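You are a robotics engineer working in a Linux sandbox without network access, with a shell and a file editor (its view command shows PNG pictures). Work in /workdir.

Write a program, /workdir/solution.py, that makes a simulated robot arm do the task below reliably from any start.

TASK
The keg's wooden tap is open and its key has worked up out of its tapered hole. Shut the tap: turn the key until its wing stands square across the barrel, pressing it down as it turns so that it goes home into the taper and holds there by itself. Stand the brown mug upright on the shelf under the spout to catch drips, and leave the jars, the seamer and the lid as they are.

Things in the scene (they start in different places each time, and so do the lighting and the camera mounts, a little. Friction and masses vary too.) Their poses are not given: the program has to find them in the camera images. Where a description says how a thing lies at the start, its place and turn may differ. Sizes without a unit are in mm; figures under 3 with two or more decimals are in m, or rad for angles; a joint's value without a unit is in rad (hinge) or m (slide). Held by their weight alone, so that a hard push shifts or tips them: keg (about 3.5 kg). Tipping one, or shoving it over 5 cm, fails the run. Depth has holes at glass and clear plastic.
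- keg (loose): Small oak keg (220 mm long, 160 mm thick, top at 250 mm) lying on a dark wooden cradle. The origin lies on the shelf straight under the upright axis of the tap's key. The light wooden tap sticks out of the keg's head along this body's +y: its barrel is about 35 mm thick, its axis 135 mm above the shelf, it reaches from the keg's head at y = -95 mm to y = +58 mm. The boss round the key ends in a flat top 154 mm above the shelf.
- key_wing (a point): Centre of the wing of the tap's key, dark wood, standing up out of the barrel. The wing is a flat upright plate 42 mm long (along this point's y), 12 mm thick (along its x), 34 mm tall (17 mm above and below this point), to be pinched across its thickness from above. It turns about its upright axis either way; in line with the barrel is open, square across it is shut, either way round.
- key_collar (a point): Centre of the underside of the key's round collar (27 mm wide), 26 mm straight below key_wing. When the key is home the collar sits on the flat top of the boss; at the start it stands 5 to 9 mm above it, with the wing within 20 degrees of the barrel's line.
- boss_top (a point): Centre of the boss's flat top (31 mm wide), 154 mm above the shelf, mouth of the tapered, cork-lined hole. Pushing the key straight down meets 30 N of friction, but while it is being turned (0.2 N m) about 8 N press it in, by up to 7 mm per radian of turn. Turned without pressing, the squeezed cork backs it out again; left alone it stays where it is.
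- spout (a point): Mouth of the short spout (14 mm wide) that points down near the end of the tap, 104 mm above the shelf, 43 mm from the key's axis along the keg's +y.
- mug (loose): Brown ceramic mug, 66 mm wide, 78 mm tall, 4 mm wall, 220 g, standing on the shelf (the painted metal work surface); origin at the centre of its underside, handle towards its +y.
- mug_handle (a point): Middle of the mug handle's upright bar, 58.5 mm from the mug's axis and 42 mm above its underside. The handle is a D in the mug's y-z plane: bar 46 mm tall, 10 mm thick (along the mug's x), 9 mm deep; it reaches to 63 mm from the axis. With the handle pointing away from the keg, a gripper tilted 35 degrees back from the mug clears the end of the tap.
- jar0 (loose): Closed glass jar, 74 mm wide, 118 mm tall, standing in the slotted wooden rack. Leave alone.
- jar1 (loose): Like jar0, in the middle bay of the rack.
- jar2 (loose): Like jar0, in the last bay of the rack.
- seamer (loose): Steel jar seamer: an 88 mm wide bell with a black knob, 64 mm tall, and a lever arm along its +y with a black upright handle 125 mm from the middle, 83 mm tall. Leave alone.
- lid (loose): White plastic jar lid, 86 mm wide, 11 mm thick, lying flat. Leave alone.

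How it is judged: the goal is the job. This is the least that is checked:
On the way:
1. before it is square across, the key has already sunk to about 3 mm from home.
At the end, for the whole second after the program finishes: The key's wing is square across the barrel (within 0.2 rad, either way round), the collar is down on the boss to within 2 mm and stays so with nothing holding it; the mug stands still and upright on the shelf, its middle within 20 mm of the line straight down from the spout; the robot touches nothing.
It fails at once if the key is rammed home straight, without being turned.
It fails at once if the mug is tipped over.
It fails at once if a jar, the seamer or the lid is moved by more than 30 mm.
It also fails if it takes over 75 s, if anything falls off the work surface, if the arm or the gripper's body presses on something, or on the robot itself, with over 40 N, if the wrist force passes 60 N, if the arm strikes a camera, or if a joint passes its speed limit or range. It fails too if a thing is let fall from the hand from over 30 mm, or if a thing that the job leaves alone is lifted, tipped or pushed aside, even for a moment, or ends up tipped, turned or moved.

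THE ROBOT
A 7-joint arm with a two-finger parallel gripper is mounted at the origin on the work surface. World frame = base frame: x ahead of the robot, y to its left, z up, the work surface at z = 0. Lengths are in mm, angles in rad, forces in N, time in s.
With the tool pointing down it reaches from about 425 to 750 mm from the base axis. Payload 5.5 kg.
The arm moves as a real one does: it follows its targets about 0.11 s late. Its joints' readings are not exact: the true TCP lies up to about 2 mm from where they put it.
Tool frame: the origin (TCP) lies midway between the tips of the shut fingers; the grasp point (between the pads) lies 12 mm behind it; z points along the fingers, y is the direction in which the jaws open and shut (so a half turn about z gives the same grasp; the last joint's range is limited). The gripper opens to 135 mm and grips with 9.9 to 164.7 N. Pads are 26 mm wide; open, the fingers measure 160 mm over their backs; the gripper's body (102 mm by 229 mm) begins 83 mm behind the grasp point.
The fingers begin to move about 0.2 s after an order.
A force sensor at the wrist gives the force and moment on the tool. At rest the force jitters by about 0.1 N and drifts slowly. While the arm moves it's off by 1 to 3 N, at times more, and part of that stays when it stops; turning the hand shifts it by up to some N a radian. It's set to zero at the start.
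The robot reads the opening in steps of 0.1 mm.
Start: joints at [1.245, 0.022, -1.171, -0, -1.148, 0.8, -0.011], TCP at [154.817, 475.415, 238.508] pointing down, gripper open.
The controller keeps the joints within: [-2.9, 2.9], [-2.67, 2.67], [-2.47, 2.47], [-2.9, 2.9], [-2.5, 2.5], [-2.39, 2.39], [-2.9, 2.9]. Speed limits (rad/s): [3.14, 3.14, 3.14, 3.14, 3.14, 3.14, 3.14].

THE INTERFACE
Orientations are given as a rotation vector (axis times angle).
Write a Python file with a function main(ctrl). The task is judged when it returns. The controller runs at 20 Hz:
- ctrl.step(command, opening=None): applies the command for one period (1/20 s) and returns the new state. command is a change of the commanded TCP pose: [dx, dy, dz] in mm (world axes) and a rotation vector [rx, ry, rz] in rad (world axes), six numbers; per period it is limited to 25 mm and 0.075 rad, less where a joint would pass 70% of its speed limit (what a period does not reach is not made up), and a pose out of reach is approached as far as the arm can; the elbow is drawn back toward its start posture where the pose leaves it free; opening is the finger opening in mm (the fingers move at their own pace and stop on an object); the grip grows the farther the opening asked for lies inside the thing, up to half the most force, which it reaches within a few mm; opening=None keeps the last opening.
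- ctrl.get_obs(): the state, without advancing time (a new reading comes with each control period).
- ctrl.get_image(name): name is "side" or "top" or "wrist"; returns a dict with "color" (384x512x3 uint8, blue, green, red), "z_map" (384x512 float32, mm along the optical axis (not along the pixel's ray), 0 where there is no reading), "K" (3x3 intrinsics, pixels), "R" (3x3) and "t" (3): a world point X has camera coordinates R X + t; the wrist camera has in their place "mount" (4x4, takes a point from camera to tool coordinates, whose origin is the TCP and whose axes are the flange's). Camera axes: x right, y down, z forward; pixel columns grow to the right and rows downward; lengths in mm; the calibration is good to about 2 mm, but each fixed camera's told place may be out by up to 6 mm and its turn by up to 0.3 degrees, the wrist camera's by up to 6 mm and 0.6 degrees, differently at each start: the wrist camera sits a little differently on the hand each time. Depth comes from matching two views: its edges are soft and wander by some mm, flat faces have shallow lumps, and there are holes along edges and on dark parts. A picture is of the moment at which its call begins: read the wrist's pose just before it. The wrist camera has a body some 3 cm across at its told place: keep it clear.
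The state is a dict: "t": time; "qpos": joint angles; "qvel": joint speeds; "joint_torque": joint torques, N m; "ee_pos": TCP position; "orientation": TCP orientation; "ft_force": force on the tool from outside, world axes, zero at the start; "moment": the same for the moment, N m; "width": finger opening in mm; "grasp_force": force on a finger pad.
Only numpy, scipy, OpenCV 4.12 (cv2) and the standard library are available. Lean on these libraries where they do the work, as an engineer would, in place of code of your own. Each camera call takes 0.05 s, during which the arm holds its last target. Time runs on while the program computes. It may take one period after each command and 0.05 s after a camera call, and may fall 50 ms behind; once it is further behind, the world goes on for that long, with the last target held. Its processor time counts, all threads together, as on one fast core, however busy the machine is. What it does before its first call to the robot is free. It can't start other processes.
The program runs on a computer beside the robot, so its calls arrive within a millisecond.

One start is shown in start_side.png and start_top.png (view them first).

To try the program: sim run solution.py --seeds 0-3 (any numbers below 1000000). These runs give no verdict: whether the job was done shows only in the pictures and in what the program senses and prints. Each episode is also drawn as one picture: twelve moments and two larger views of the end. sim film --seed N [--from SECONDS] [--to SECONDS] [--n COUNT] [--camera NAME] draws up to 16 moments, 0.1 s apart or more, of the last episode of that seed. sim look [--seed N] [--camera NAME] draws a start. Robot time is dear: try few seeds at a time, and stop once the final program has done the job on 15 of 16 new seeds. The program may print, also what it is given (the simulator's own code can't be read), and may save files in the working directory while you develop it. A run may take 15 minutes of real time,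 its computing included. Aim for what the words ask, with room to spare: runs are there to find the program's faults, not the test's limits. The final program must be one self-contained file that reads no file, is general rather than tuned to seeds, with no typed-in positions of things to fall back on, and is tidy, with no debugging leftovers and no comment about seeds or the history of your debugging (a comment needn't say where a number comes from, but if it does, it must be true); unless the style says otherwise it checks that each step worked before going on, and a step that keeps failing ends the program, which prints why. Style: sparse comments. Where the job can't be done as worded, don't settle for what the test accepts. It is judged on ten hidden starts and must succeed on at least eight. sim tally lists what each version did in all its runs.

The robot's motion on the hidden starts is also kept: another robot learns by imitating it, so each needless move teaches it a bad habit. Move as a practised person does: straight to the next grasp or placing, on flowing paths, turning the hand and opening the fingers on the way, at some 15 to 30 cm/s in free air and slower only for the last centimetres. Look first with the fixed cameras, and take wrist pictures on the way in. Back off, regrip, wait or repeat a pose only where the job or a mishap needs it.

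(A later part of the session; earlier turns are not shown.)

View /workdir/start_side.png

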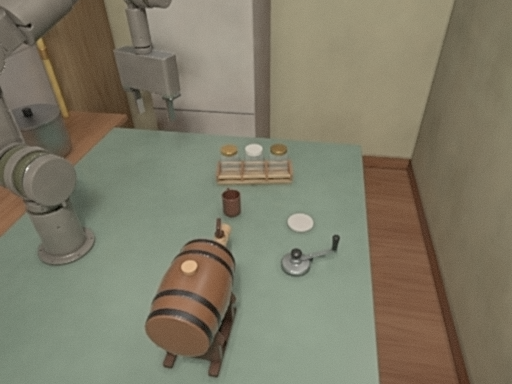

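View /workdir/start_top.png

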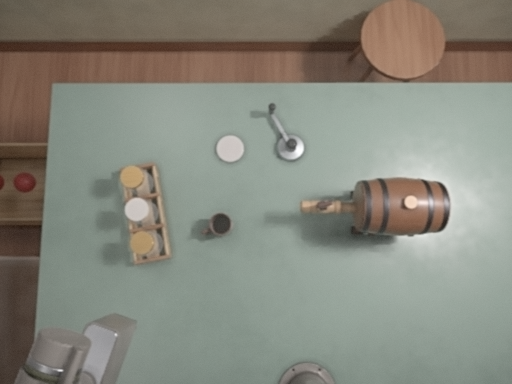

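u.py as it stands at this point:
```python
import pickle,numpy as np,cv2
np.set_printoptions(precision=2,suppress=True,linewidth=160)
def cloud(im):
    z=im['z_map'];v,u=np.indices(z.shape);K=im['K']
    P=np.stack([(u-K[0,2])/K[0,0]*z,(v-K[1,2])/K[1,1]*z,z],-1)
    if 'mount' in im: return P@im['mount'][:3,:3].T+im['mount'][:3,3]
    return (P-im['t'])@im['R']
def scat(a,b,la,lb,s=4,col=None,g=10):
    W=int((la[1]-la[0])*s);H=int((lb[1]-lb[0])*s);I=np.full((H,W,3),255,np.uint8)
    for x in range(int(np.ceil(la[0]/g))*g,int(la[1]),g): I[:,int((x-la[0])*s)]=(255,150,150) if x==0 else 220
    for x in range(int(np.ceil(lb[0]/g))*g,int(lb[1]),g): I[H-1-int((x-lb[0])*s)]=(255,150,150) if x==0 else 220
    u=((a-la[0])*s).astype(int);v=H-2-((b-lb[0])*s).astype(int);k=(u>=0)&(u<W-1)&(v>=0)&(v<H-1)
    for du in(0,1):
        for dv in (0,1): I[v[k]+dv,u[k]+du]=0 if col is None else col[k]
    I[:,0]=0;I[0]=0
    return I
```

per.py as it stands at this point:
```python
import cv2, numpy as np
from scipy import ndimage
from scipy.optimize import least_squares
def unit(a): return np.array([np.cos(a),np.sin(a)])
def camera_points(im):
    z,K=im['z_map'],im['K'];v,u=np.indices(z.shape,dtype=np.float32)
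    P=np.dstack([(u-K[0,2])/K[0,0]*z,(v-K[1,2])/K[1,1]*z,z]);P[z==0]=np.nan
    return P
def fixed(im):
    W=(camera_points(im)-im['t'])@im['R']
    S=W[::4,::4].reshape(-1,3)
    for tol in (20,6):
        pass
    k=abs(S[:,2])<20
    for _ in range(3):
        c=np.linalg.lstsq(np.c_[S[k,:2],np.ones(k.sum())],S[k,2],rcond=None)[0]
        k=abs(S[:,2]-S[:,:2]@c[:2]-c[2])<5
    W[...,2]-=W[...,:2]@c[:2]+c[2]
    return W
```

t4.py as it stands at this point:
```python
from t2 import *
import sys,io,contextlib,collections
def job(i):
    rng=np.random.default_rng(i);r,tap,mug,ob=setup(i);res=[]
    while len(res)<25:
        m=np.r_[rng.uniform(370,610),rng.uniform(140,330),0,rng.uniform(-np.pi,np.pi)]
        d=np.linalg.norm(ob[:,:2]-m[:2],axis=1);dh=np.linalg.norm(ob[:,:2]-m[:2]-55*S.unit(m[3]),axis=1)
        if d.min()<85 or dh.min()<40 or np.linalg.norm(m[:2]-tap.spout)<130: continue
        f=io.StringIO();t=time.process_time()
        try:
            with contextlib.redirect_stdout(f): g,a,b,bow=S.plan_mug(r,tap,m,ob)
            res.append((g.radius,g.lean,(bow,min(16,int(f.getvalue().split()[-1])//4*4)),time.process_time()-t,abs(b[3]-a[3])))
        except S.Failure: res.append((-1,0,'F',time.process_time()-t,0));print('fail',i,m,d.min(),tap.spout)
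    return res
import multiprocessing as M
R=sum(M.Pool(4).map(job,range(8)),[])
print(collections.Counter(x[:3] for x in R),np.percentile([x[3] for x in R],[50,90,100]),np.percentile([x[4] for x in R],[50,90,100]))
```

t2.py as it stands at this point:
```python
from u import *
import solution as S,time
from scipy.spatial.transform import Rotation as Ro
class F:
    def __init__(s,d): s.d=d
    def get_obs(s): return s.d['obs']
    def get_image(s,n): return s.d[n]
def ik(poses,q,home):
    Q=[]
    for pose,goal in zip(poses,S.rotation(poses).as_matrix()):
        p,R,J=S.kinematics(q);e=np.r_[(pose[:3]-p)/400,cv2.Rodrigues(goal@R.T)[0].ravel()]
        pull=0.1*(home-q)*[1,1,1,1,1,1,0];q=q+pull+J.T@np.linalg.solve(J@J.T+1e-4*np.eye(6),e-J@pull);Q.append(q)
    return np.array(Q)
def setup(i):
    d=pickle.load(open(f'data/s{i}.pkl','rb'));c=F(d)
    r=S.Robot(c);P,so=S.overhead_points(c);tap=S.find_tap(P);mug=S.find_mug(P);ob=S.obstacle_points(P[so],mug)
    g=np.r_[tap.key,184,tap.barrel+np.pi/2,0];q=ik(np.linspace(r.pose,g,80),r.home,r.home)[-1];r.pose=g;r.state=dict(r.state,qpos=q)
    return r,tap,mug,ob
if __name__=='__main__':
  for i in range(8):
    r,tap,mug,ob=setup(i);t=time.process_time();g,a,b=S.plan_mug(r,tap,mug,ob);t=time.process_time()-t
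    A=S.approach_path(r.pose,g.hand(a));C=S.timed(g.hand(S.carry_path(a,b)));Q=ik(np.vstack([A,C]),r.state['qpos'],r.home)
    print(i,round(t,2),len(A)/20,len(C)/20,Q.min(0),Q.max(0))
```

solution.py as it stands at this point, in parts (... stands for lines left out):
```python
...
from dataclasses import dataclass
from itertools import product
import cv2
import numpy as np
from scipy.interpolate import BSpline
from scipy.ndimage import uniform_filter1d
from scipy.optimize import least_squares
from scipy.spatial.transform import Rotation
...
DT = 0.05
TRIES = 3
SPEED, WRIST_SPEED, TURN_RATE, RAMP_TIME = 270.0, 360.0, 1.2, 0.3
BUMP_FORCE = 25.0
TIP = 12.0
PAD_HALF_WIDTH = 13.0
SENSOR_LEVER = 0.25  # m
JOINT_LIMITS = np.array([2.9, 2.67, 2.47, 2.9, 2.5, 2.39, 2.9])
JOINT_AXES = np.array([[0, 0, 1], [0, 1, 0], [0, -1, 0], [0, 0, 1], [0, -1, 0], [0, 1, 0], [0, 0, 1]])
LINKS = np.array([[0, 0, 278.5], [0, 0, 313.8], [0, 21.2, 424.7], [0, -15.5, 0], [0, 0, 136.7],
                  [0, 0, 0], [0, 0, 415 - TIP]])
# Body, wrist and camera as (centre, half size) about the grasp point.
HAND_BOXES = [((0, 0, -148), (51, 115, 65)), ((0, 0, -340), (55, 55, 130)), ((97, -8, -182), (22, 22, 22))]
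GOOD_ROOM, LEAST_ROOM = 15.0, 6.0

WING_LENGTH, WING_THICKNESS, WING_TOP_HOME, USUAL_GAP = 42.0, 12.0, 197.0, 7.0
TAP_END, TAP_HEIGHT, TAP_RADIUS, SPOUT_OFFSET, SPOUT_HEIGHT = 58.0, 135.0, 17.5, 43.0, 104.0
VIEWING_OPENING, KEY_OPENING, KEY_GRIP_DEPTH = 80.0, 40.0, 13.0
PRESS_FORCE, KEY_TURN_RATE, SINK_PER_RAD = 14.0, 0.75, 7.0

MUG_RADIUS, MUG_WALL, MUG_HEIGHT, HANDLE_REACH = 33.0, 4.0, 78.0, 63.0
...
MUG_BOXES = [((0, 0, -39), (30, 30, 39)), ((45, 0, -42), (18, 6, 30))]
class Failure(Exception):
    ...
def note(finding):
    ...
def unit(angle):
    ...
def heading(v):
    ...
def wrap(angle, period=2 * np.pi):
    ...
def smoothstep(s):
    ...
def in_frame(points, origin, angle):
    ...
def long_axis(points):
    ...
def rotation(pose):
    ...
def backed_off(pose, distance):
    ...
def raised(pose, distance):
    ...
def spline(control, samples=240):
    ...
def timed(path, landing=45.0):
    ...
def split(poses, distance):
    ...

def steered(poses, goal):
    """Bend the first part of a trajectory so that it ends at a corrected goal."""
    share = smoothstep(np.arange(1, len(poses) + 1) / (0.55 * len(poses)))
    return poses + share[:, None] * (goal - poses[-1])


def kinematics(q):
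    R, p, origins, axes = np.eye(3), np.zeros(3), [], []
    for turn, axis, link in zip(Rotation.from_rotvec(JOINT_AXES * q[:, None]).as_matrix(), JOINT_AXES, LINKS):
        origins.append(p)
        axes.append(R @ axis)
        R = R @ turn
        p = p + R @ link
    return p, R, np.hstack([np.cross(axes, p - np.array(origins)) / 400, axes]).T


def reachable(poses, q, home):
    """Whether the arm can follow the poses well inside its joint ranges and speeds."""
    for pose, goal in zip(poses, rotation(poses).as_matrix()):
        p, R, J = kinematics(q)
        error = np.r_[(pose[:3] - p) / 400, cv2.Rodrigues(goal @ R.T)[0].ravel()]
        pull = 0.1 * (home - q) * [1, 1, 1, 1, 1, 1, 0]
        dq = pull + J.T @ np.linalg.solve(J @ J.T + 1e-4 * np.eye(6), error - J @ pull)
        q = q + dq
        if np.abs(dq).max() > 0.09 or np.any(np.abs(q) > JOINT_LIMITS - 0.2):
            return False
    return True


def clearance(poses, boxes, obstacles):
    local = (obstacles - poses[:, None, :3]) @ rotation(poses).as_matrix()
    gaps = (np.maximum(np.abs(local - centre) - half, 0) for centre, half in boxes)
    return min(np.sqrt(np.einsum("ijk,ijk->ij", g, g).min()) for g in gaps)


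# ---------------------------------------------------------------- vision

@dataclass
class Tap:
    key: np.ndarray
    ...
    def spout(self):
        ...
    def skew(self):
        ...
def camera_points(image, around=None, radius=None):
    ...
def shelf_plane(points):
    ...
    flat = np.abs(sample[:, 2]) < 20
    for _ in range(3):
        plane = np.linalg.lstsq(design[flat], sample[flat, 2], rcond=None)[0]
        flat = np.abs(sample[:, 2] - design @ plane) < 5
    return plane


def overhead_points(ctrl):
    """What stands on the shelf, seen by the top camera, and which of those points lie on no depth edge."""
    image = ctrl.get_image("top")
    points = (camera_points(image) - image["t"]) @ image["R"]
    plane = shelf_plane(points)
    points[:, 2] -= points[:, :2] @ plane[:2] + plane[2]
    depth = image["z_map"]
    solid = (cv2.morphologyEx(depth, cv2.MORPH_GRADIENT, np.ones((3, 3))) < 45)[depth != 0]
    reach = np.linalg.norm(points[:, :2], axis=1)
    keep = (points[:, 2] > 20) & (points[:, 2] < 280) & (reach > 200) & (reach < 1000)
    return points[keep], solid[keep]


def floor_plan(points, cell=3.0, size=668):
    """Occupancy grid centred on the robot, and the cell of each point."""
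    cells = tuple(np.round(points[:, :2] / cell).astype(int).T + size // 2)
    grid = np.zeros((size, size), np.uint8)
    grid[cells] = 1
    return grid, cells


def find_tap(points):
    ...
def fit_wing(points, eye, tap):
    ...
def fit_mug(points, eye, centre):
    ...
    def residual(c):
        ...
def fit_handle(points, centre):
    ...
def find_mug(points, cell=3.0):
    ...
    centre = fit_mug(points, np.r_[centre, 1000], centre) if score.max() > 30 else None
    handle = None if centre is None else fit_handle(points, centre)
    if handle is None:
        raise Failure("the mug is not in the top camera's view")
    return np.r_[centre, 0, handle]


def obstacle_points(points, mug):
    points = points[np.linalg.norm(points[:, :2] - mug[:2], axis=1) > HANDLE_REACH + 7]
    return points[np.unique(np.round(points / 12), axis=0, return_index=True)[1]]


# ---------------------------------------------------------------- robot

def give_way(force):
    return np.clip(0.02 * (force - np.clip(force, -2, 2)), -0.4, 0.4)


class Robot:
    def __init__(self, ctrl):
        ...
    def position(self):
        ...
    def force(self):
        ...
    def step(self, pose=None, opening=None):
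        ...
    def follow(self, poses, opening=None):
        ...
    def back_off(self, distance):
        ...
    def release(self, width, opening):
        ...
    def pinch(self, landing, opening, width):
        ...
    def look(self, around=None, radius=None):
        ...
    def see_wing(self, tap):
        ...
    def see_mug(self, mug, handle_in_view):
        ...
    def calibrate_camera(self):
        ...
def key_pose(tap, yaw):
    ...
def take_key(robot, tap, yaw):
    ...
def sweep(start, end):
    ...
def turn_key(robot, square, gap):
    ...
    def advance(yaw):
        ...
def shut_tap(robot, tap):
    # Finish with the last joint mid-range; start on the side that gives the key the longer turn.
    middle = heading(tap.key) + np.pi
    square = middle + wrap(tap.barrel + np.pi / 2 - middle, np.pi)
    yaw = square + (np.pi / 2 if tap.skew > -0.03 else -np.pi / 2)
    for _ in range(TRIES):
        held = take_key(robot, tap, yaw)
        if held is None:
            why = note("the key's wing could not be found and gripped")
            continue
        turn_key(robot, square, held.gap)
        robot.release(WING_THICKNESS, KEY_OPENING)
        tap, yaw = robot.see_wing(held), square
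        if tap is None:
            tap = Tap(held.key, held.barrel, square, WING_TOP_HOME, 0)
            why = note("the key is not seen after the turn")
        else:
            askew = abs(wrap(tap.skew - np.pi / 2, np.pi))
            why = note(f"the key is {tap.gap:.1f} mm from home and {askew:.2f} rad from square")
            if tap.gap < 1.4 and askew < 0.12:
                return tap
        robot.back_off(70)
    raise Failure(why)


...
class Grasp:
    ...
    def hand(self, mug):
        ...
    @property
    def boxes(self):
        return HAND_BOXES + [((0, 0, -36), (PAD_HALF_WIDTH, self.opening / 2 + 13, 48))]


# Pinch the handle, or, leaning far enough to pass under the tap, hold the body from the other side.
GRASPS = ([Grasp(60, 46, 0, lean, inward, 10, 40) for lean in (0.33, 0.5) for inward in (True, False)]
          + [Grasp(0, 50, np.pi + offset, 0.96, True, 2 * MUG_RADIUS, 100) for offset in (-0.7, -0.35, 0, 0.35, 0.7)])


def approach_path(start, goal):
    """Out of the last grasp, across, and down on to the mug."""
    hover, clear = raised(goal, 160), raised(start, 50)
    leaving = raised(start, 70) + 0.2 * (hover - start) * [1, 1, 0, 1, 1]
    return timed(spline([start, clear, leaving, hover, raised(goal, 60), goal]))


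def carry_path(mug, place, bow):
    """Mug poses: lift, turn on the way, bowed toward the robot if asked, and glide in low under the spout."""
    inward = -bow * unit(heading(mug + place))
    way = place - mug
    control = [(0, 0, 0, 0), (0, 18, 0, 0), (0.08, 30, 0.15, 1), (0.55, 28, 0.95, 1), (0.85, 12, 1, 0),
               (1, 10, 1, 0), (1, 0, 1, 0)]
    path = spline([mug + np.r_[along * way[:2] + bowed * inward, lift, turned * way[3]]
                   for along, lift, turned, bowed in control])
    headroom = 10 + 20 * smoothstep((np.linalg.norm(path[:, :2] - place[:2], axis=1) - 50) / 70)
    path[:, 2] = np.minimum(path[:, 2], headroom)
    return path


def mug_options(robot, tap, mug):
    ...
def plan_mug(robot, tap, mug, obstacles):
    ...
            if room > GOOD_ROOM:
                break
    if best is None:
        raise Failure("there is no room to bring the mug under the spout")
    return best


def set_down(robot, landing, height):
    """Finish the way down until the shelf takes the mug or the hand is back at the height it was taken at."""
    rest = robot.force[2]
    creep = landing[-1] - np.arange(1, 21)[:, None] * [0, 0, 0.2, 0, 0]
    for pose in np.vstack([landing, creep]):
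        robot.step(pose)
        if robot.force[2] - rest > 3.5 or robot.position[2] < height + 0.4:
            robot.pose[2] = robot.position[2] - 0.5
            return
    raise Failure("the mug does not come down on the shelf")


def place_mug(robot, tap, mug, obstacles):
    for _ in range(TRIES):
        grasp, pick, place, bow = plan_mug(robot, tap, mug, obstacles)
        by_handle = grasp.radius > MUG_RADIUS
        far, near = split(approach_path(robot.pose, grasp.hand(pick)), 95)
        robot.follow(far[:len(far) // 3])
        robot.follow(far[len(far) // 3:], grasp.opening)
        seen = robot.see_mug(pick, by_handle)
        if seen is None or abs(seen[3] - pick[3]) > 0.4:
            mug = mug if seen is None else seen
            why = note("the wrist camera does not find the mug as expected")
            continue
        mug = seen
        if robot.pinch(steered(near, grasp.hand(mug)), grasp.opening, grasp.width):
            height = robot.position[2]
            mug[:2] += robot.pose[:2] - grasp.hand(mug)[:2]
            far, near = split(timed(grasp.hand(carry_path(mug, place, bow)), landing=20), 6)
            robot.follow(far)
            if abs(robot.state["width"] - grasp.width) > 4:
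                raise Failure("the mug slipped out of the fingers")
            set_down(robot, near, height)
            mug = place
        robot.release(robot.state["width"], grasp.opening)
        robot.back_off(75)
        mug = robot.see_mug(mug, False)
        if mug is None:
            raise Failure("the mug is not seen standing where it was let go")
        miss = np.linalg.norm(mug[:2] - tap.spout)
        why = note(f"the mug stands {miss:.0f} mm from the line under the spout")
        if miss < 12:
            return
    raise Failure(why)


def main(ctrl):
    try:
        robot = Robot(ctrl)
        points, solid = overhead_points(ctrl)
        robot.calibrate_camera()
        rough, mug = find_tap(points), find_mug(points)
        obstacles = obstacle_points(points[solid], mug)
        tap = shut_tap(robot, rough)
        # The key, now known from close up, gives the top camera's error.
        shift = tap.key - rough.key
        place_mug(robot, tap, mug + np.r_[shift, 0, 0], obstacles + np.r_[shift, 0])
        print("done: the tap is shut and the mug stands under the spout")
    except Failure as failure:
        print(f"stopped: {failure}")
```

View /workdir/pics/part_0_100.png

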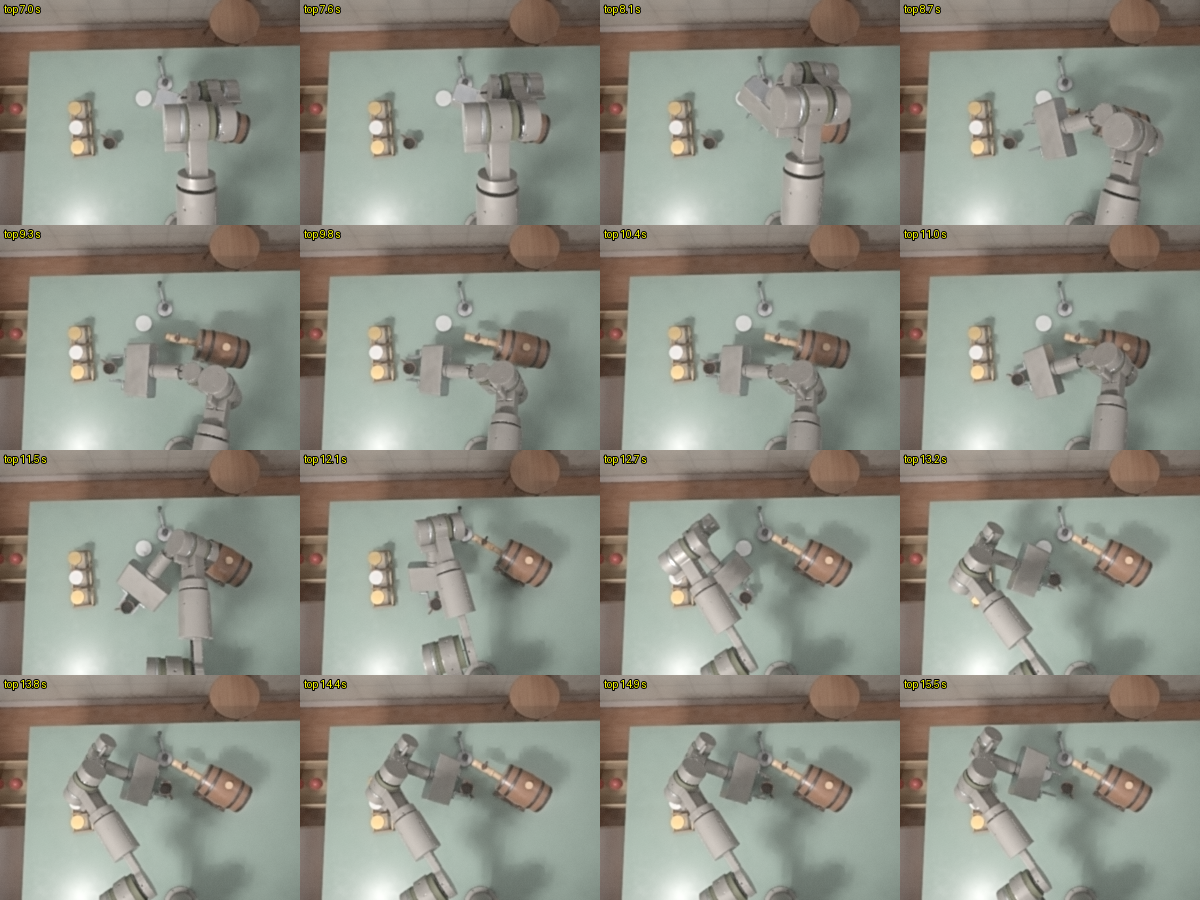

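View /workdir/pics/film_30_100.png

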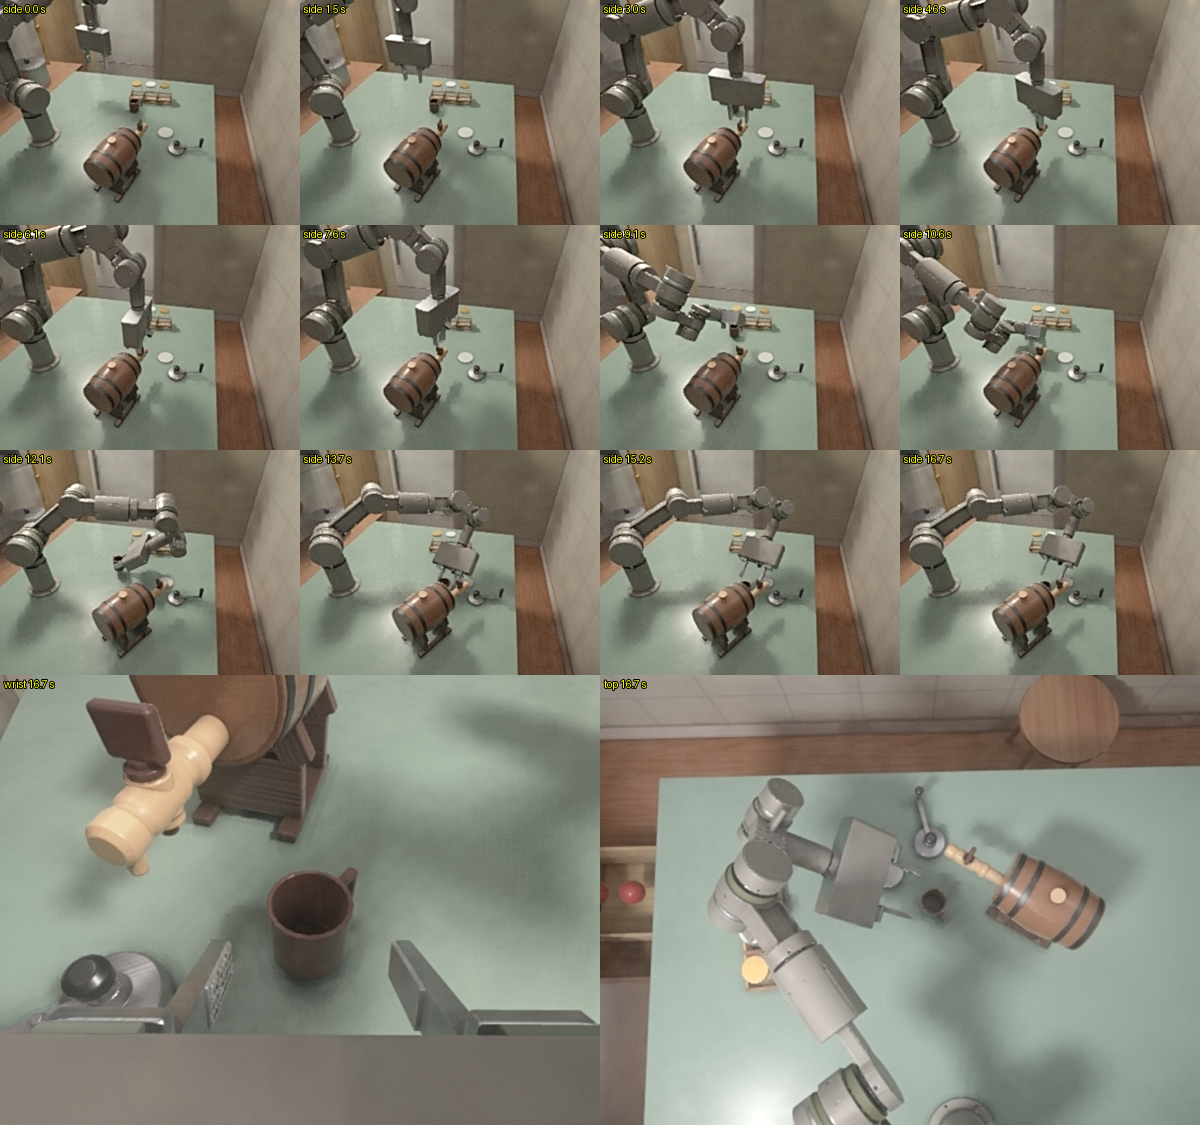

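```bash
cd /workdir; cat > t8.py <<'E'
from u import *
import solution as S
from per import fixed
from scipy.spatial.transform import Rotation as Ro
P=[]
for i in range(8):
    d=pickle.load(open(f'data/s{i}.pkl','rb'));q=d['obs']['qpos']
    for c in('top','side'):
        P.append(cloud(d[c])[(d[c]['z_map']>0)&(cv2.morphologyEx(d[c]['z_map'],cv2.MORPH_GRADIENT,np.ones((3,3)))<45)])
    W=fixed(d['top']);h=cv2.medianBlur(np.nan_to_num(W[...,2]).astype('f'),5);k=(W[...,0]>300)&(W[...,0]<850)&(abs(W[...,1])<400)
    far=cv2.dilate((h>9).astype('uint8'),np.ones((11,11)))==0
    L=cv2.connectedComponentsWithStats(((h>6.5)&k).astype('uint8'))
    print(i,h[k&far].std().round(2),h[k&far].max().round(1),sorted(L[2][1:,4]),[np.median(h[L[1]==j]).round(1) for j in range(1,L[0])])
P=np.vstack(P);R=Ro.from_euler('z',q[0]);P=R.inv().apply(P);P=P[(P[:,2]>230)&(abs(P[:,1])<220)&(P[:,0]>-100)&(P[:,0]<650)]
Rr,p=np.eye(3),np.zeros(3);O=[]
for t,l in zip(Ro.from_rotvec(S.JOINT_AXES*q[:,None]).as_matrix(),S.LINKS): O.append(R.inv().apply(p));Rr=Rr@t;p=p+Rr@l
O=np.array(O);print(O);A=np.vstack([P,*[O+np.random.randn(*O.shape)*1.5 for _ in range(60)]]);C=np.zeros((len(A),3),'uint8');C[len(P):]=(0,0,255)
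m=(A[:,0]>300)
cv2.imwrite('pics/d.png',np.hstack([scat(A[:,0],A[:,2],(150,650),(230,900),1.3,C,50),scat(A[m,1],A[m,2],(-200,200),(230,900),1.3,C[m],50),scat(A[:,1],A[:,0],(-200,200),(0,670),1.3,C,50)]))
E
python3 t8.py
```

View /workdir/pics/d.png

```text
0 1.43 5.6 [np.int32(1), np.int32(447), np.int32(562), np.int32(716), np.int32(5579)] [np.float32(20.1), np.float32(11.3), np.float32(225.8), np.float32(15.3), np.float32(11.1)]
1 1.42 4.5 [np.int32(1), np.int32(1), np.int32(1), np.int32(1), np.int32(1), np.int32(395), np.int32(524), np.int32(689), np.int32(5580)] [np.float32(19.1), np.float32(227.7), np.float32(7.4), np.float32(11.5), np.float32(24.5), np.float32(14.9), np.float32(6.6), np.float32(7.2), np.float32(7.2)]
2 1.45 5.6 [np.int32(1), np.int32(1), np.int32(3), np.int32(3), np.int32(6), np.int32(414), np.int32(574), np.int32(810), np.int32(5705)] [np.float32(20.1), np.float32(10.9), np.float32(23.1), np.float32(229.6), np.float32(6.5), np.float32(6.8), np.float32(15.0), np.float32(6.9), np.float32(8.3)]
3 1.45 6.7 [np.int32(1), np.int32(1), np.int32(1), np.int32(1), np.int32(1), np.int32(1), np.int32(3), np.int32(3), np.int32(400), np.int32(545), np.int32(840), np.int32(5730)] [np.float32(19.2), np.float32(11.4), np.float32(6.7), np.float32(230.6), np.float32(7.1), np.float32(12.1), np.float32(6.5), np.float32(22.3), np.float32(8.8), np.float32(6.6), np.float32(6.7), np.float32(6.6)]
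4 1.5 5.6 [np.int32(1), np.int32(111), np.int32(411), np.int32(522), np.int32(828), np.int32(6040)] [np.float32(19.2), np.float32(11.2), np.float32(229.6), np.float32(15.3), np.float32(25.0), np.float32(8.5)]
5 1.44 5.3 [np.int32(1), np.int32(1), np.int32(1), np.int32(1), np.int32(1), np.int32(3), np.int32(378), np.int32(485), np.int32(825), np.int32(5682)] [np.float32(20.0), np.float32(10.2), np.float32(226.4), np.float32(7.3), np.float32(6.6), np.float32(18.2), np.float32(6.8), np.float32(16.4), np.float32(10.5), np.float32(6.6)]
6 1.39 5.6 [np.int32(431), np.int32(553), np.int32(761), np.int32(6118)] [np.float32(19.9), np.float32(11.1), np.float32(11.4), np.float32(229.9)]
7 1.41 7.5 [np.int32(1), np.int32(1), np.int32(418), np.int32(516), np.int32(860), np.int32(5503)] [np.float32(20.2), np.float32(9.1), np.float32(224.6), np.float32(11.6), np.float32(25.3), np.float32(6.5)]
[[  0.     0.     0.  ]
 [  0.     0.   278.5 ]
 [  7.21  -0.   592.22]
 [402.2   21.2  748.27]
 [402.2    5.7  748.26]
 [500.16   5.71 652.92]
 [500.16   5.71 652.92]]
```

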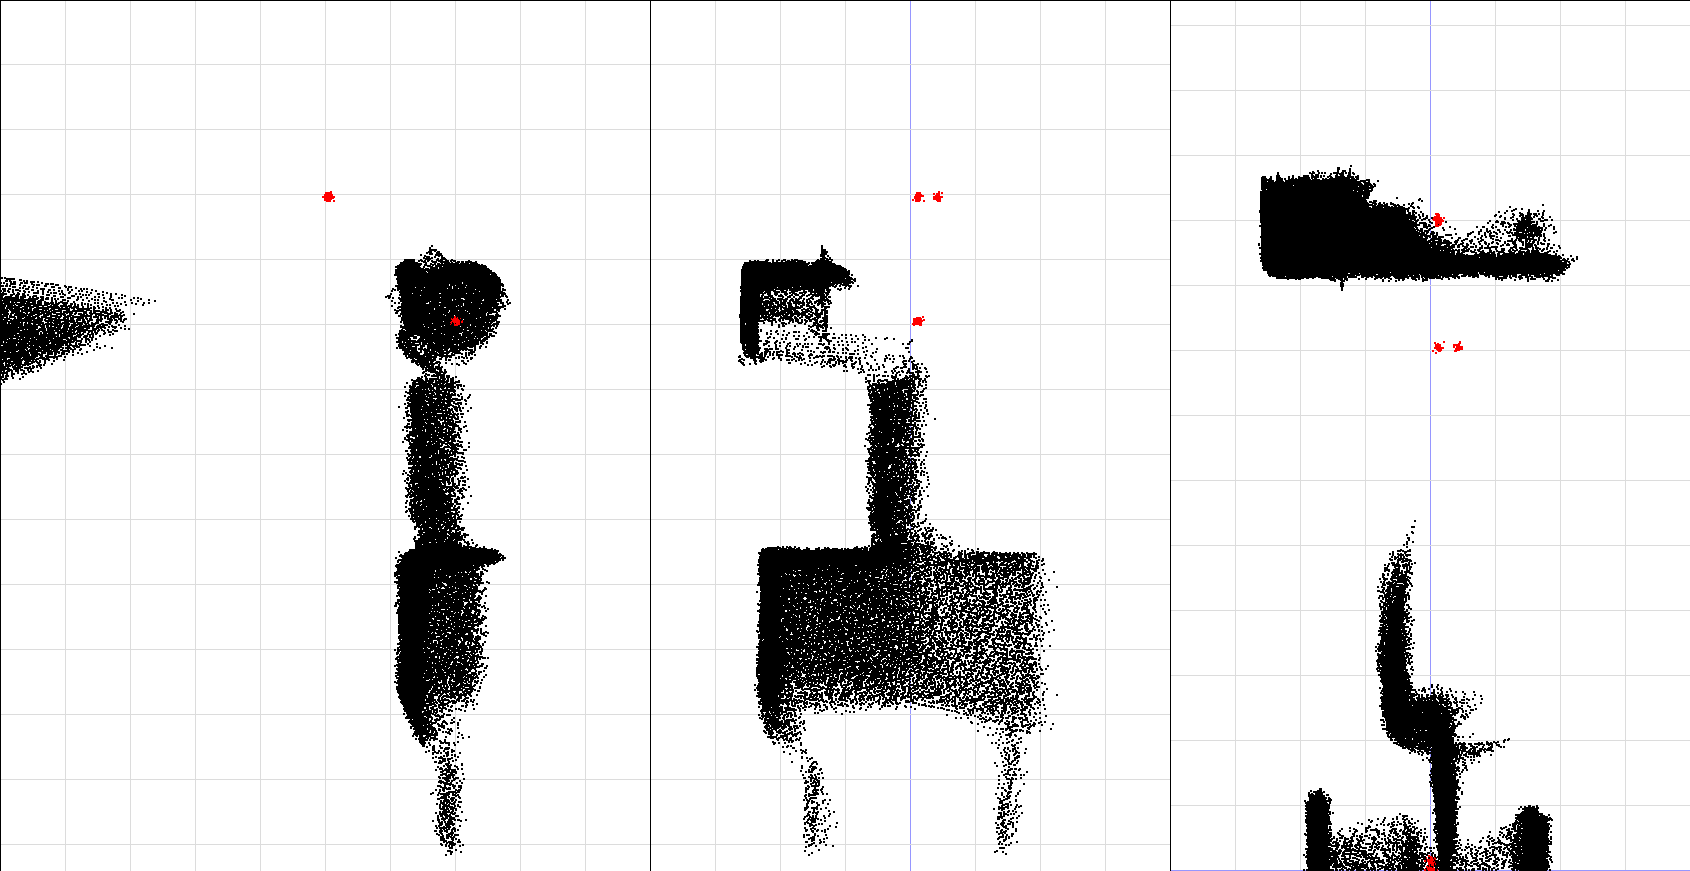

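```bash
cd /workdir; cp solution.py v_a.py; python3 - <<'E'
s=open('solution.py').read()
def rep(a,b,n=1):
    global s
    assert s.count(a)>=1,a
    s=s.replace(a,b)
def cut(a,b,new):
    global s
    i=s.index(a);j=s.index(b);s=s[:i]+new+s[j:]
rep("from scipy.spatial.transform","from scipy.spatial.distance import cdist\nfrom scipy.spatial.transform")
rep("GOOD_ROOM, LEAST_ROOM","""# The wrist joints' housings as balls: (joint index, place along its axis, radius).
HOUSINGS = [(4, -80, 80), (4, 0, 80), (4, 80, 80), (5, -95, 62), (5, -45, 62), (5, 5, 62)]
GOOD_ROOM, LEAST_ROOM""")
cut("def kinematics","def clearance",'''def kinematics(q):
    """The grasp point's place and turn, and each joint's origin and axis."""
    R, p, origins, axes = np.eye(3), np.zeros(3), [], []
    for turn, axis, link in zip(Rotation.from_rotvec(JOINT_AXES * q[:, None]).as_matrix(), JOINT_AXES, LINKS):
        origins.append(p)
        axes.append(R @ axis)
        R = R @ turn
        p = p + R @ link
    return p, R, np.array(origins), np.array(axes)


def arm_clearance(poses, q, home, obstacles):
    """The wrist joints' least clearance on the way, or zero if a joint nears its range or speed limit."""
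    joint, offset, radius = np.array(HOUSINGS).T
    balls = []
    for pose, goal in zip(poses, rotation(poses).as_matrix()):
        p, R, origins, axes = kinematics(q)
        balls.append(origins[joint] + offset[:, None] * axes[joint])
        J = np.hstack([np.cross(axes, p - origins) / 400, axes]).T
        error = np.r_[(pose[:3] - p) / 400, cv2.Rodrigues(goal @ R.T)[0].ravel()]
        pull = 0.1 * (home - q) * [1, 1, 1, 1, 1, 1, 0]
        dq = pull + J.T @ np.linalg.solve(J @ J.T + 1e-4 * np.eye(6), error - J @ pull)
        q = q + dq
        if np.abs(dq).max() > 0.09 or np.any(np.abs(q) > JOINT_LIMITS - 0.2):
            return 0
    return (cdist(np.vstack(balls), obstacles).min(axis=1).reshape(len(balls), -1) - radius).min()


''')
cut("def overhead_points","def floor_plan",'''class TopView:
    """What stands on the shelf, as the top camera sees it."""

    def __init__(self, ctrl):
        image = ctrl.get_image("top")
        self.depth = image["z_map"]
        known = self.depth != 0
        points = (camera_points(image) - image["t"]) @ image["R"]
        plane = shelf_plane(points)
        points[:, 2] -= points[:, :2] @ plane[:2] + plane[2]
        height = np.zeros_like(self.depth)
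        height[known] = points[:, 2]
        slab = cv2.morphologyEx(np.uint8(cv2.medianBlur(height, 5) > 7), cv2.MORPH_OPEN, np.ones((9, 9))) > 0
        off_edge = cv2.morphologyEx(self.depth, cv2.MORPH_GRADIENT, np.ones((3, 3))) < 45
        reach = np.linalg.norm(points[:, :2], axis=1)
        in_reach = (points[:, 2] < 280) & (reach > 200) & (reach < 1000)
        self.points = points[in_reach & (points[:, 2] > 20)]
        self.solid = points[in_reach & (off_edge & (slab | (height > 20)))[known]]
        self.keg_pixels = off_edge & (height > 140) & (height < 270)

    def obstacles(self, mug):
        points = self.solid[np.linalg.norm(self.solid[:, :2] - mug[:2], axis=1) > HANDLE_REACH + 7]
        return points[np.unique(np.round(points / 12), axis=0, return_index=True)[1]]

    def keg_moved(self, ctrl):
        """Whether the shelf now shows where the keg was."""
        deeper = ctrl.get_image("top")["z_map"] - self.depth > 60
        return np.mean(deeper[self.keg_pixels]) > 0.02


''')
cut("def obstacle_points","# ---------------------------------------------------------------- robot","")
rep("for offset in (-0.7, -0.35, 0, 0.35, 0.7)])\n","""for offset in (-0.7, -0.35, 0, 0.35, 0.7)])
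# Straight from above: these reach a hemmed-in mug, but cannot bring it under the tap.
TOP_GRASPS = [Grasp(0, 64, offset, 0, inward, 2 * MUG_RADIUS, 100)
              for offset in (-0.5, 0, 0.5) for inward in (True, False)]
""")
cut("def carry_path","def set_down",'''def carry_path(mug, place):
    """Mug poses: lift, turn on the way, and glide in low enough to pass under the spout."""
    way = place - mug
    control = [(0, 0, 0), (0, 18, 0), (0.08, 30, 0.15), (0.55, 28, 0.95), (0.85, 12, 1), (1, 10, 1), (1, 0, 1)]
    path = spline([mug + np.r_[along * way[:2], lift, turned * way[3]] for along, lift, turned in control])
    headroom = 10 + 20 * smoothstep((np.linalg.norm(path[:, :2] - place[:2], axis=1) - 50) / 70)
    path[:, 2] = np.minimum(path[:, 2], headroom)
    return path


def ranked(robot, mug, choices):
    """Each (grasp, spot, heading, penalty) as (grasp, pick, place), those with the least turning first."""
    moves = []
    for grasp, spot, handle, penalty in choices:
        pick, place = mug.copy(), np.r_[spot, 0, handle]
        for pose in pick, place:
            # Whole turns are chosen to keep the last joint within its range.
            yaw, middle = grasp.hand(pose)[3], heading(pose) + np.pi
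            pose[3] += middle + wrap(yaw - middle) - yaw
        effort = 0.6 * abs(grasp.hand(pick)[3] - robot.pose[3]) + abs(place[3] - pick[3]) + penalty
        moves.append((effort, grasp, pick, place))
    return [move[1:] for move in sorted(moves, key=lambda move: move[0])]


def best_move(robot, moves, obstacles):
    """The first move that leaves good room, or else the roomiest one; and its room."""
    best, most_room = None, LEAST_ROOM
    for grasp, pick, place in moves:
        if clearance(grasp.hand(np.array([pick, place])), grasp.boxes, obstacles) <= most_room:
            continue
        approach, carry = approach_path(robot.pose, grasp.hand(pick)), carry_path(pick, place)
        away = approach[np.linalg.norm(approach[:, :3] - robot.pose[:3], axis=1) > 75]
        mugs = np.vstack([carry[::10], place])
        room = min(clearance(np.vstack([away[::2], grasp.hand(mugs)]), grasp.boxes, obstacles),
                   clearance(np.pad(mugs, ((0, 0), (0, 1))), MUG_BOXES, obstacles) + 5)
        if room > most_room:
            poses = np.vstack([approach, timed(grasp.hand(carry))])
            room = min(room, arm_clearance(poses, robot.state["qpos"], robot.home, obstacles))
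        if room > most_room:
            best, most_room = (grasp, pick, place), room
        if most_room > GOOD_ROOM:
            break
    return best, most_room


def plan_mug(robot, tap, mug, obstacles):
    """A move to under the spout or, where there is no room for that, first out into the open."""
    # The top camera sees neither the spout nor the underside of the tap's end.
    end = [np.r_[tap.key + TAP_END * unit(tap.barrel) + across * unit(tap.barrel + np.pi / 2), TAP_HEIGHT + up]
           for across, up in TAP_RADIUS * unit(np.arange(8) * np.pi / 4).T]
    obstacles = np.vstack([obstacles, end, np.r_[tap.spout, SPOUT_HEIGHT]])
    swings = (0, -0.35, 0.35, -0.7, 0.7)
    direct = [(grasp, tap.spout, tap.barrel + swing - grasp.bearing, 1.2 * grasp.lean + 0.6 * abs(swing))
              for grasp, swing in product(GRASPS, swings)]
    move, room = best_move(robot, ranked(robot, mug, direct), obstacles)
    if room < FAIR_ROOM:
        toward = unit(heading(mug[:2] - tap.spout))
        staged = [(grasp, tap.spout + distance * toward, tap.barrel + swing, distance / 60 + 0.6 * abs(swing))
                  for grasp, distance, swing in product(TOP_GRASPS, (130, 170, 210), swings)]
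        detour, detour_room = best_move(robot, ranked(robot, mug, staged), obstacles)
        if detour_room > room:
            move = detour
    if move is None:
        raise Failure("there is no room to bring the mug under the spout")
    return move


''')
rep("GOOD_ROOM, LEAST_ROOM = 15.0, 6.0","GOOD_ROOM, FAIR_ROOM, LEAST_ROOM = 15.0, 11.0, 6.0")
rep("    for _ in range(TRIES):\n        grasp, pick, place, bow =","    for _ in range(TRIES + 1):\n        grasp, pick, place =")
rep("carry_path(mug, place, bow)","carry_path(mug, place)")
cut("        points, solid = overhead_points(ctrl)",'        print("done','''        top = TopView(ctrl)
        robot.calibrate_camera()
        rough, mug = find_tap(top.points), find_mug(top.points)
        obstacles = top.obstacles(mug)
        tap = shut_tap(robot, rough)
        # The key, now known from close up, gives the top camera's error.
        shift = tap.key - rough.key
        place_mug(robot, tap, mug + np.r_[shift, 0, 0], obstacles + np.r_[shift, 0])
        if top.keg_moved(ctrl):
            raise Failure("the keg has been shifted, so the mug may not be under the spout")
''')
open('solution.py','w').write(s)
E
python3 - <<'E'
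s=open('/workdir/t2.py').read()
s=s.replace("p,R,J=S.kinematics(q);","p,R,O,A=S.kinematics(q);J=np.hstack([np.cross(A,p-O)/400,A]).T;")
s=s.replace("P,so=S.overhead_points(c)","T=S.TopView(c);P=T.points").replace("S.obstacle_points(P[so],mug)","T.obstacles(mug)")
s=s[:s.index("if __name__")]
open('/workdir/t2.py','w').write(s)
E
cat > t4.py <<'E'
from t2 import *
import collections
bm=S.best_move;last=[]
def spy(*a):
    r=bm(*a);last.append(round(r[1]));return r
S.best_move=spy
def job(i):
    rng=np.random.default_rng(i);r,tap,mug,ob=setup(i);res=[];p0,s0=r.pose,r.state
    while len(res)<40:
        m=np.r_[rng.uniform(370,610),rng.uniform(140,330),0,rng.uniform(-np.pi,np.pi)] if res else mug
        d=np.linalg.norm(ob[:,:2]-m[:2],axis=1);dh=np.linalg.norm(ob[:,:2]-m[:2]-55*S.unit(m[3]),axis=1)
        if res and (d.min()<70 or dh.min()<30 or np.linalg.norm(m[:2]-tap.spout)<125): continue
        t=time.process_time();r.pose,r.state=p0,s0;seq=[];m0=m;last.clear()
        try:
            for k in range(3):
                g,a,b=S.plan_mug(r,tap,m,ob);seq.append((g.radius,g.lean))
                if g.lean>0: break
                e=S.backed_off(g.hand(b),75)
                q=ik(np.vstack([S.approach_path(r.pose,g.hand(a)),S.timed(g.hand(S.carry_path(a,b))),np.linspace(g.hand(b),e,10)]),r.state['qpos'],r.home)[-1]
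                r.pose=e;r.state=dict(r.state,qpos=q);m=b
        except S.Failure: seq.append('F')
        if len(seq)>1 or seq==['F'] or not res: print(i,m0,seq,last,round(time.process_time()-t,2))
        res.append((tuple(seq),time.process_time()-t,last[-1]))
    return res
import multiprocessing as M
R=sum(M.Pool(4).map(job,range(8)),[])
print(collections.Counter(x[0] for x in R),np.percentile([x[1] for x in R],[50,90,100]),np.percentile([x[2] for x in R],[0,2,10]))
class G:
    def __init__(s,im): s.im=im
    def get_image(s,n): return s.im
for i in range(8):
    d=pickle.load(open(f'data/s{i}.pkl','rb'));T=S.TopView(G(d['top']));z=d['top2']['z_map']
    print(np.mean((z-T.depth>60)[T.keg_pixels]).round(4),[np.mean((np.roll(z,k,0)-T.depth>60)[T.keg_pixels]).round(4) for k in (2,3,5)])
E
OMP_NUM_THREADS=1 python3 t4.py
```

```text
3 [424.62 258.64   0.     2.69] [(60, 0.33)] [17] 0.03
3 [422.49 297.68   0.     0.99] [(0, 0), (60, 0.33)] [8, 21, 21] 0.61
4 [450.05 237.77   0.    -2.48] [(0, 0.96)] [17] 0.13
4 [380.07 313.86   0.     0.23] [(0, 0), (60, 0.33)] [9, 16, 21] 0.56
4 [590.23 184.36   0.    -2.65] [(0, 0), (60, 0.33)] [6, 31, 17] 0.92
2 [551.44 167.46   0.    -1.94] [(0, 0.96)] [21] 0.1
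2 [527.78 246.83   0.    -2.2 ] [(0, 0), (60, 0.33)] [6, 28, 17] 0.59
2 [521.96 323.81   0.     1.15] [(0, 0), (60, 0.33)] [6, 16, 21] 0.35
2 [492.66 309.33   0.     1.73] [(0, 0), (60, 0.33)] [6, 30, 20] 0.35
2 [418.46 308.05   0.     1.13] [(0, 0), (60, 0.33)] [6, 37, 21] 0.61
2 [475.16 309.53   0.     0.71] [(0, 0), (60, 0.33)] [6, 16, 20] 0.58
2 [479.54 310.57   0.     2.11] [(0, 0), (60, 0.33)] [6, 25, 17] 0.59
2 [462.42 325.     0.     0.58] [(0, 0), (60, 0.33)] [6, 16, 21] 0.54
2 [568.59 160.97   0.    -2.78] [(0, 0), (60, 0.33)] [6, 20, 17] 0.76
2 [382.66 325.56   0.     0.72] [(0, 0), (60, 0.33)] [6, 28, 21] 0.7
0 [455.57 239.74   0.     1.26] [(60, 0.33)] [21] 0.05
6 [471.85 165.18   0.    -2.43] [(0, 0.96)] [19] 0.07
6 [459.88 327.61   0.     0.83] [(0, 0), (60, 0.33)] [6, 18, 20] 0.96
6 [579.31 308.2    0.     1.78] [(0, 0), (60, 0.33)] [6, 25, 20] 0.86
1 [578.33 241.98   0.    -0.17] [(60, 0.33)] [17] 0.03
5 [386.13 214.68   0.     2.23] [(60, 0.33)] [17] 0.05
5 [474.39 325.1    0.     2.5 ] [(0, 0), (60, 0.33)] [6, 29, 17] 0.16
5 [595.84 328.42   0.     1.41] [(0, 0), (60, 0.33)] [10, 17, 15] 0.47
5 [452.   316.34   0.     2.45] [(0, 0), (60, 0.33)] [6, 30, 17] 0.18
7 [440.73 313.9    0.     2.84] [(60, 0.33)] [17] 0.03
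7 [502.84 329.15   0.     1.84] [(0, 0), (60, 0.33)] [6, 28, 20] 0.97
7 [492.35 300.96   0.     0.88] [(0, 0), (60, 0.33)] [6, 23, 20] 1.1
7 [572.82 319.54   0.     2.54] [(0, 0), (60, 0.33)] [6, 24, 20] 0.66
Counter({((60, 0.33),): 218, ((0, 0.96),): 81, ((0, 0), (60, 0.33)): 20, ((60, 0.5),): 1}) [0.05 0.28 1.1 ] [12. 14. 17.]
0.0 [np.float64(0.0), np.float64(0.003), np.float64(0.0423)]
0.0 [np.float64(0.0013), np.float64(0.0058), np.float64(0.0469)]
0.0 [np.float64(0.0028), np.float64(0.0085), np.float64(0.0539)]
0.0 [np.float64(0.0023), np.float64(0.0105), np.float64(0.0625)]
0.0 [np.float64(0.0018), np.float64(0.007), np.float64(0.0499)]
0.0 [np.float64(0.0015), np.float64(0.0075), np.float64(0.0467)]
0.0 [np.float64(0.0012), np.float64(0.0088), np.float64(0.0588)]
0.0 [np.float64(0.0017), np.float64(0.0089), np.float64(0.0472)]
```

```bash
cd /workdir; python3 - <<'E'
s=open('solution.py').read()
def rep(a,b,n=1):
    global s
    assert s.count(a)>=1,a
    s=s.replace(a,b)
rep('''        self.keg_pixels = off_edge & (height > 140) & (height < 270)
''','''        high = in_reach & off_edge[known] & (points[:, 2] > 140)
        self.high, self.high_pixels = points[high], np.flatnonzero(known)[high]
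''')
rep("def keg_moved(self, ctrl):","def keg_moved(self, ctrl, tap):")
rep('''        deeper = ctrl.get_image("top")["z_map"] - self.depth > 60
        return np.mean(deeper[self.keg_pixels]) > 0.02
''','''        along, across = in_frame(self.high, tap.key, tap.barrel)
        keg = self.high_pixels[(np.abs(along + 130) < 200) & (np.abs(across) < 90)]
        return np.mean((ctrl.get_image("top")["z_map"] - self.depth).flat[keg] > 60) > 0.02
''')
rep("top.keg_moved(ctrl)","top.keg_moved(ctrl, rough)")
rep('''        robot.release(robot.state["width"], grasp.opening)
        robot.back_off(75)
''','''        robot.release(robot.state["width"], grasp.opening)
        if grasp in TOP_GRASPS and mug is place:
            why = note("the mug was hemmed in and has only been moved into the open")
            continue
        robot.back_off(75)
''')
rep("the mug was hemmed in and has only been moved into the open","the mug was hemmed in and now stands in the open, not yet under the spout")
open('solution.py','w').write(s)
E
awk 'length>120' solution.py; sim run solution.py --seeds 100 | sed 's/(forces smoothed.*limit)//';  sim film --seed 100 --from 7.5 --to 20 --n 16 --camera side
```

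```text
seed 100: ran (18.83 s, 0.33 s of it while the program computed)
  peaks : {'wrist_N': 15.4, 'joint_speed': 0.49}
  printed:
    the key is -0.2 mm from home and 0.03 rad from square
    the mug was hemmed in and now stands in the open, not yet under the spout
    the mug stands 1 mm from the line under the spout
    done: the tap is shut and the mug stands under the spout
seed 100 drawn, picture: /workdir/pics/film_31_100.png
1 run
picture: /workdir/pics/part_1_100.png
```

View /workdir/pics/part_1_100.png

View /workdir/pics/film_31_100.png

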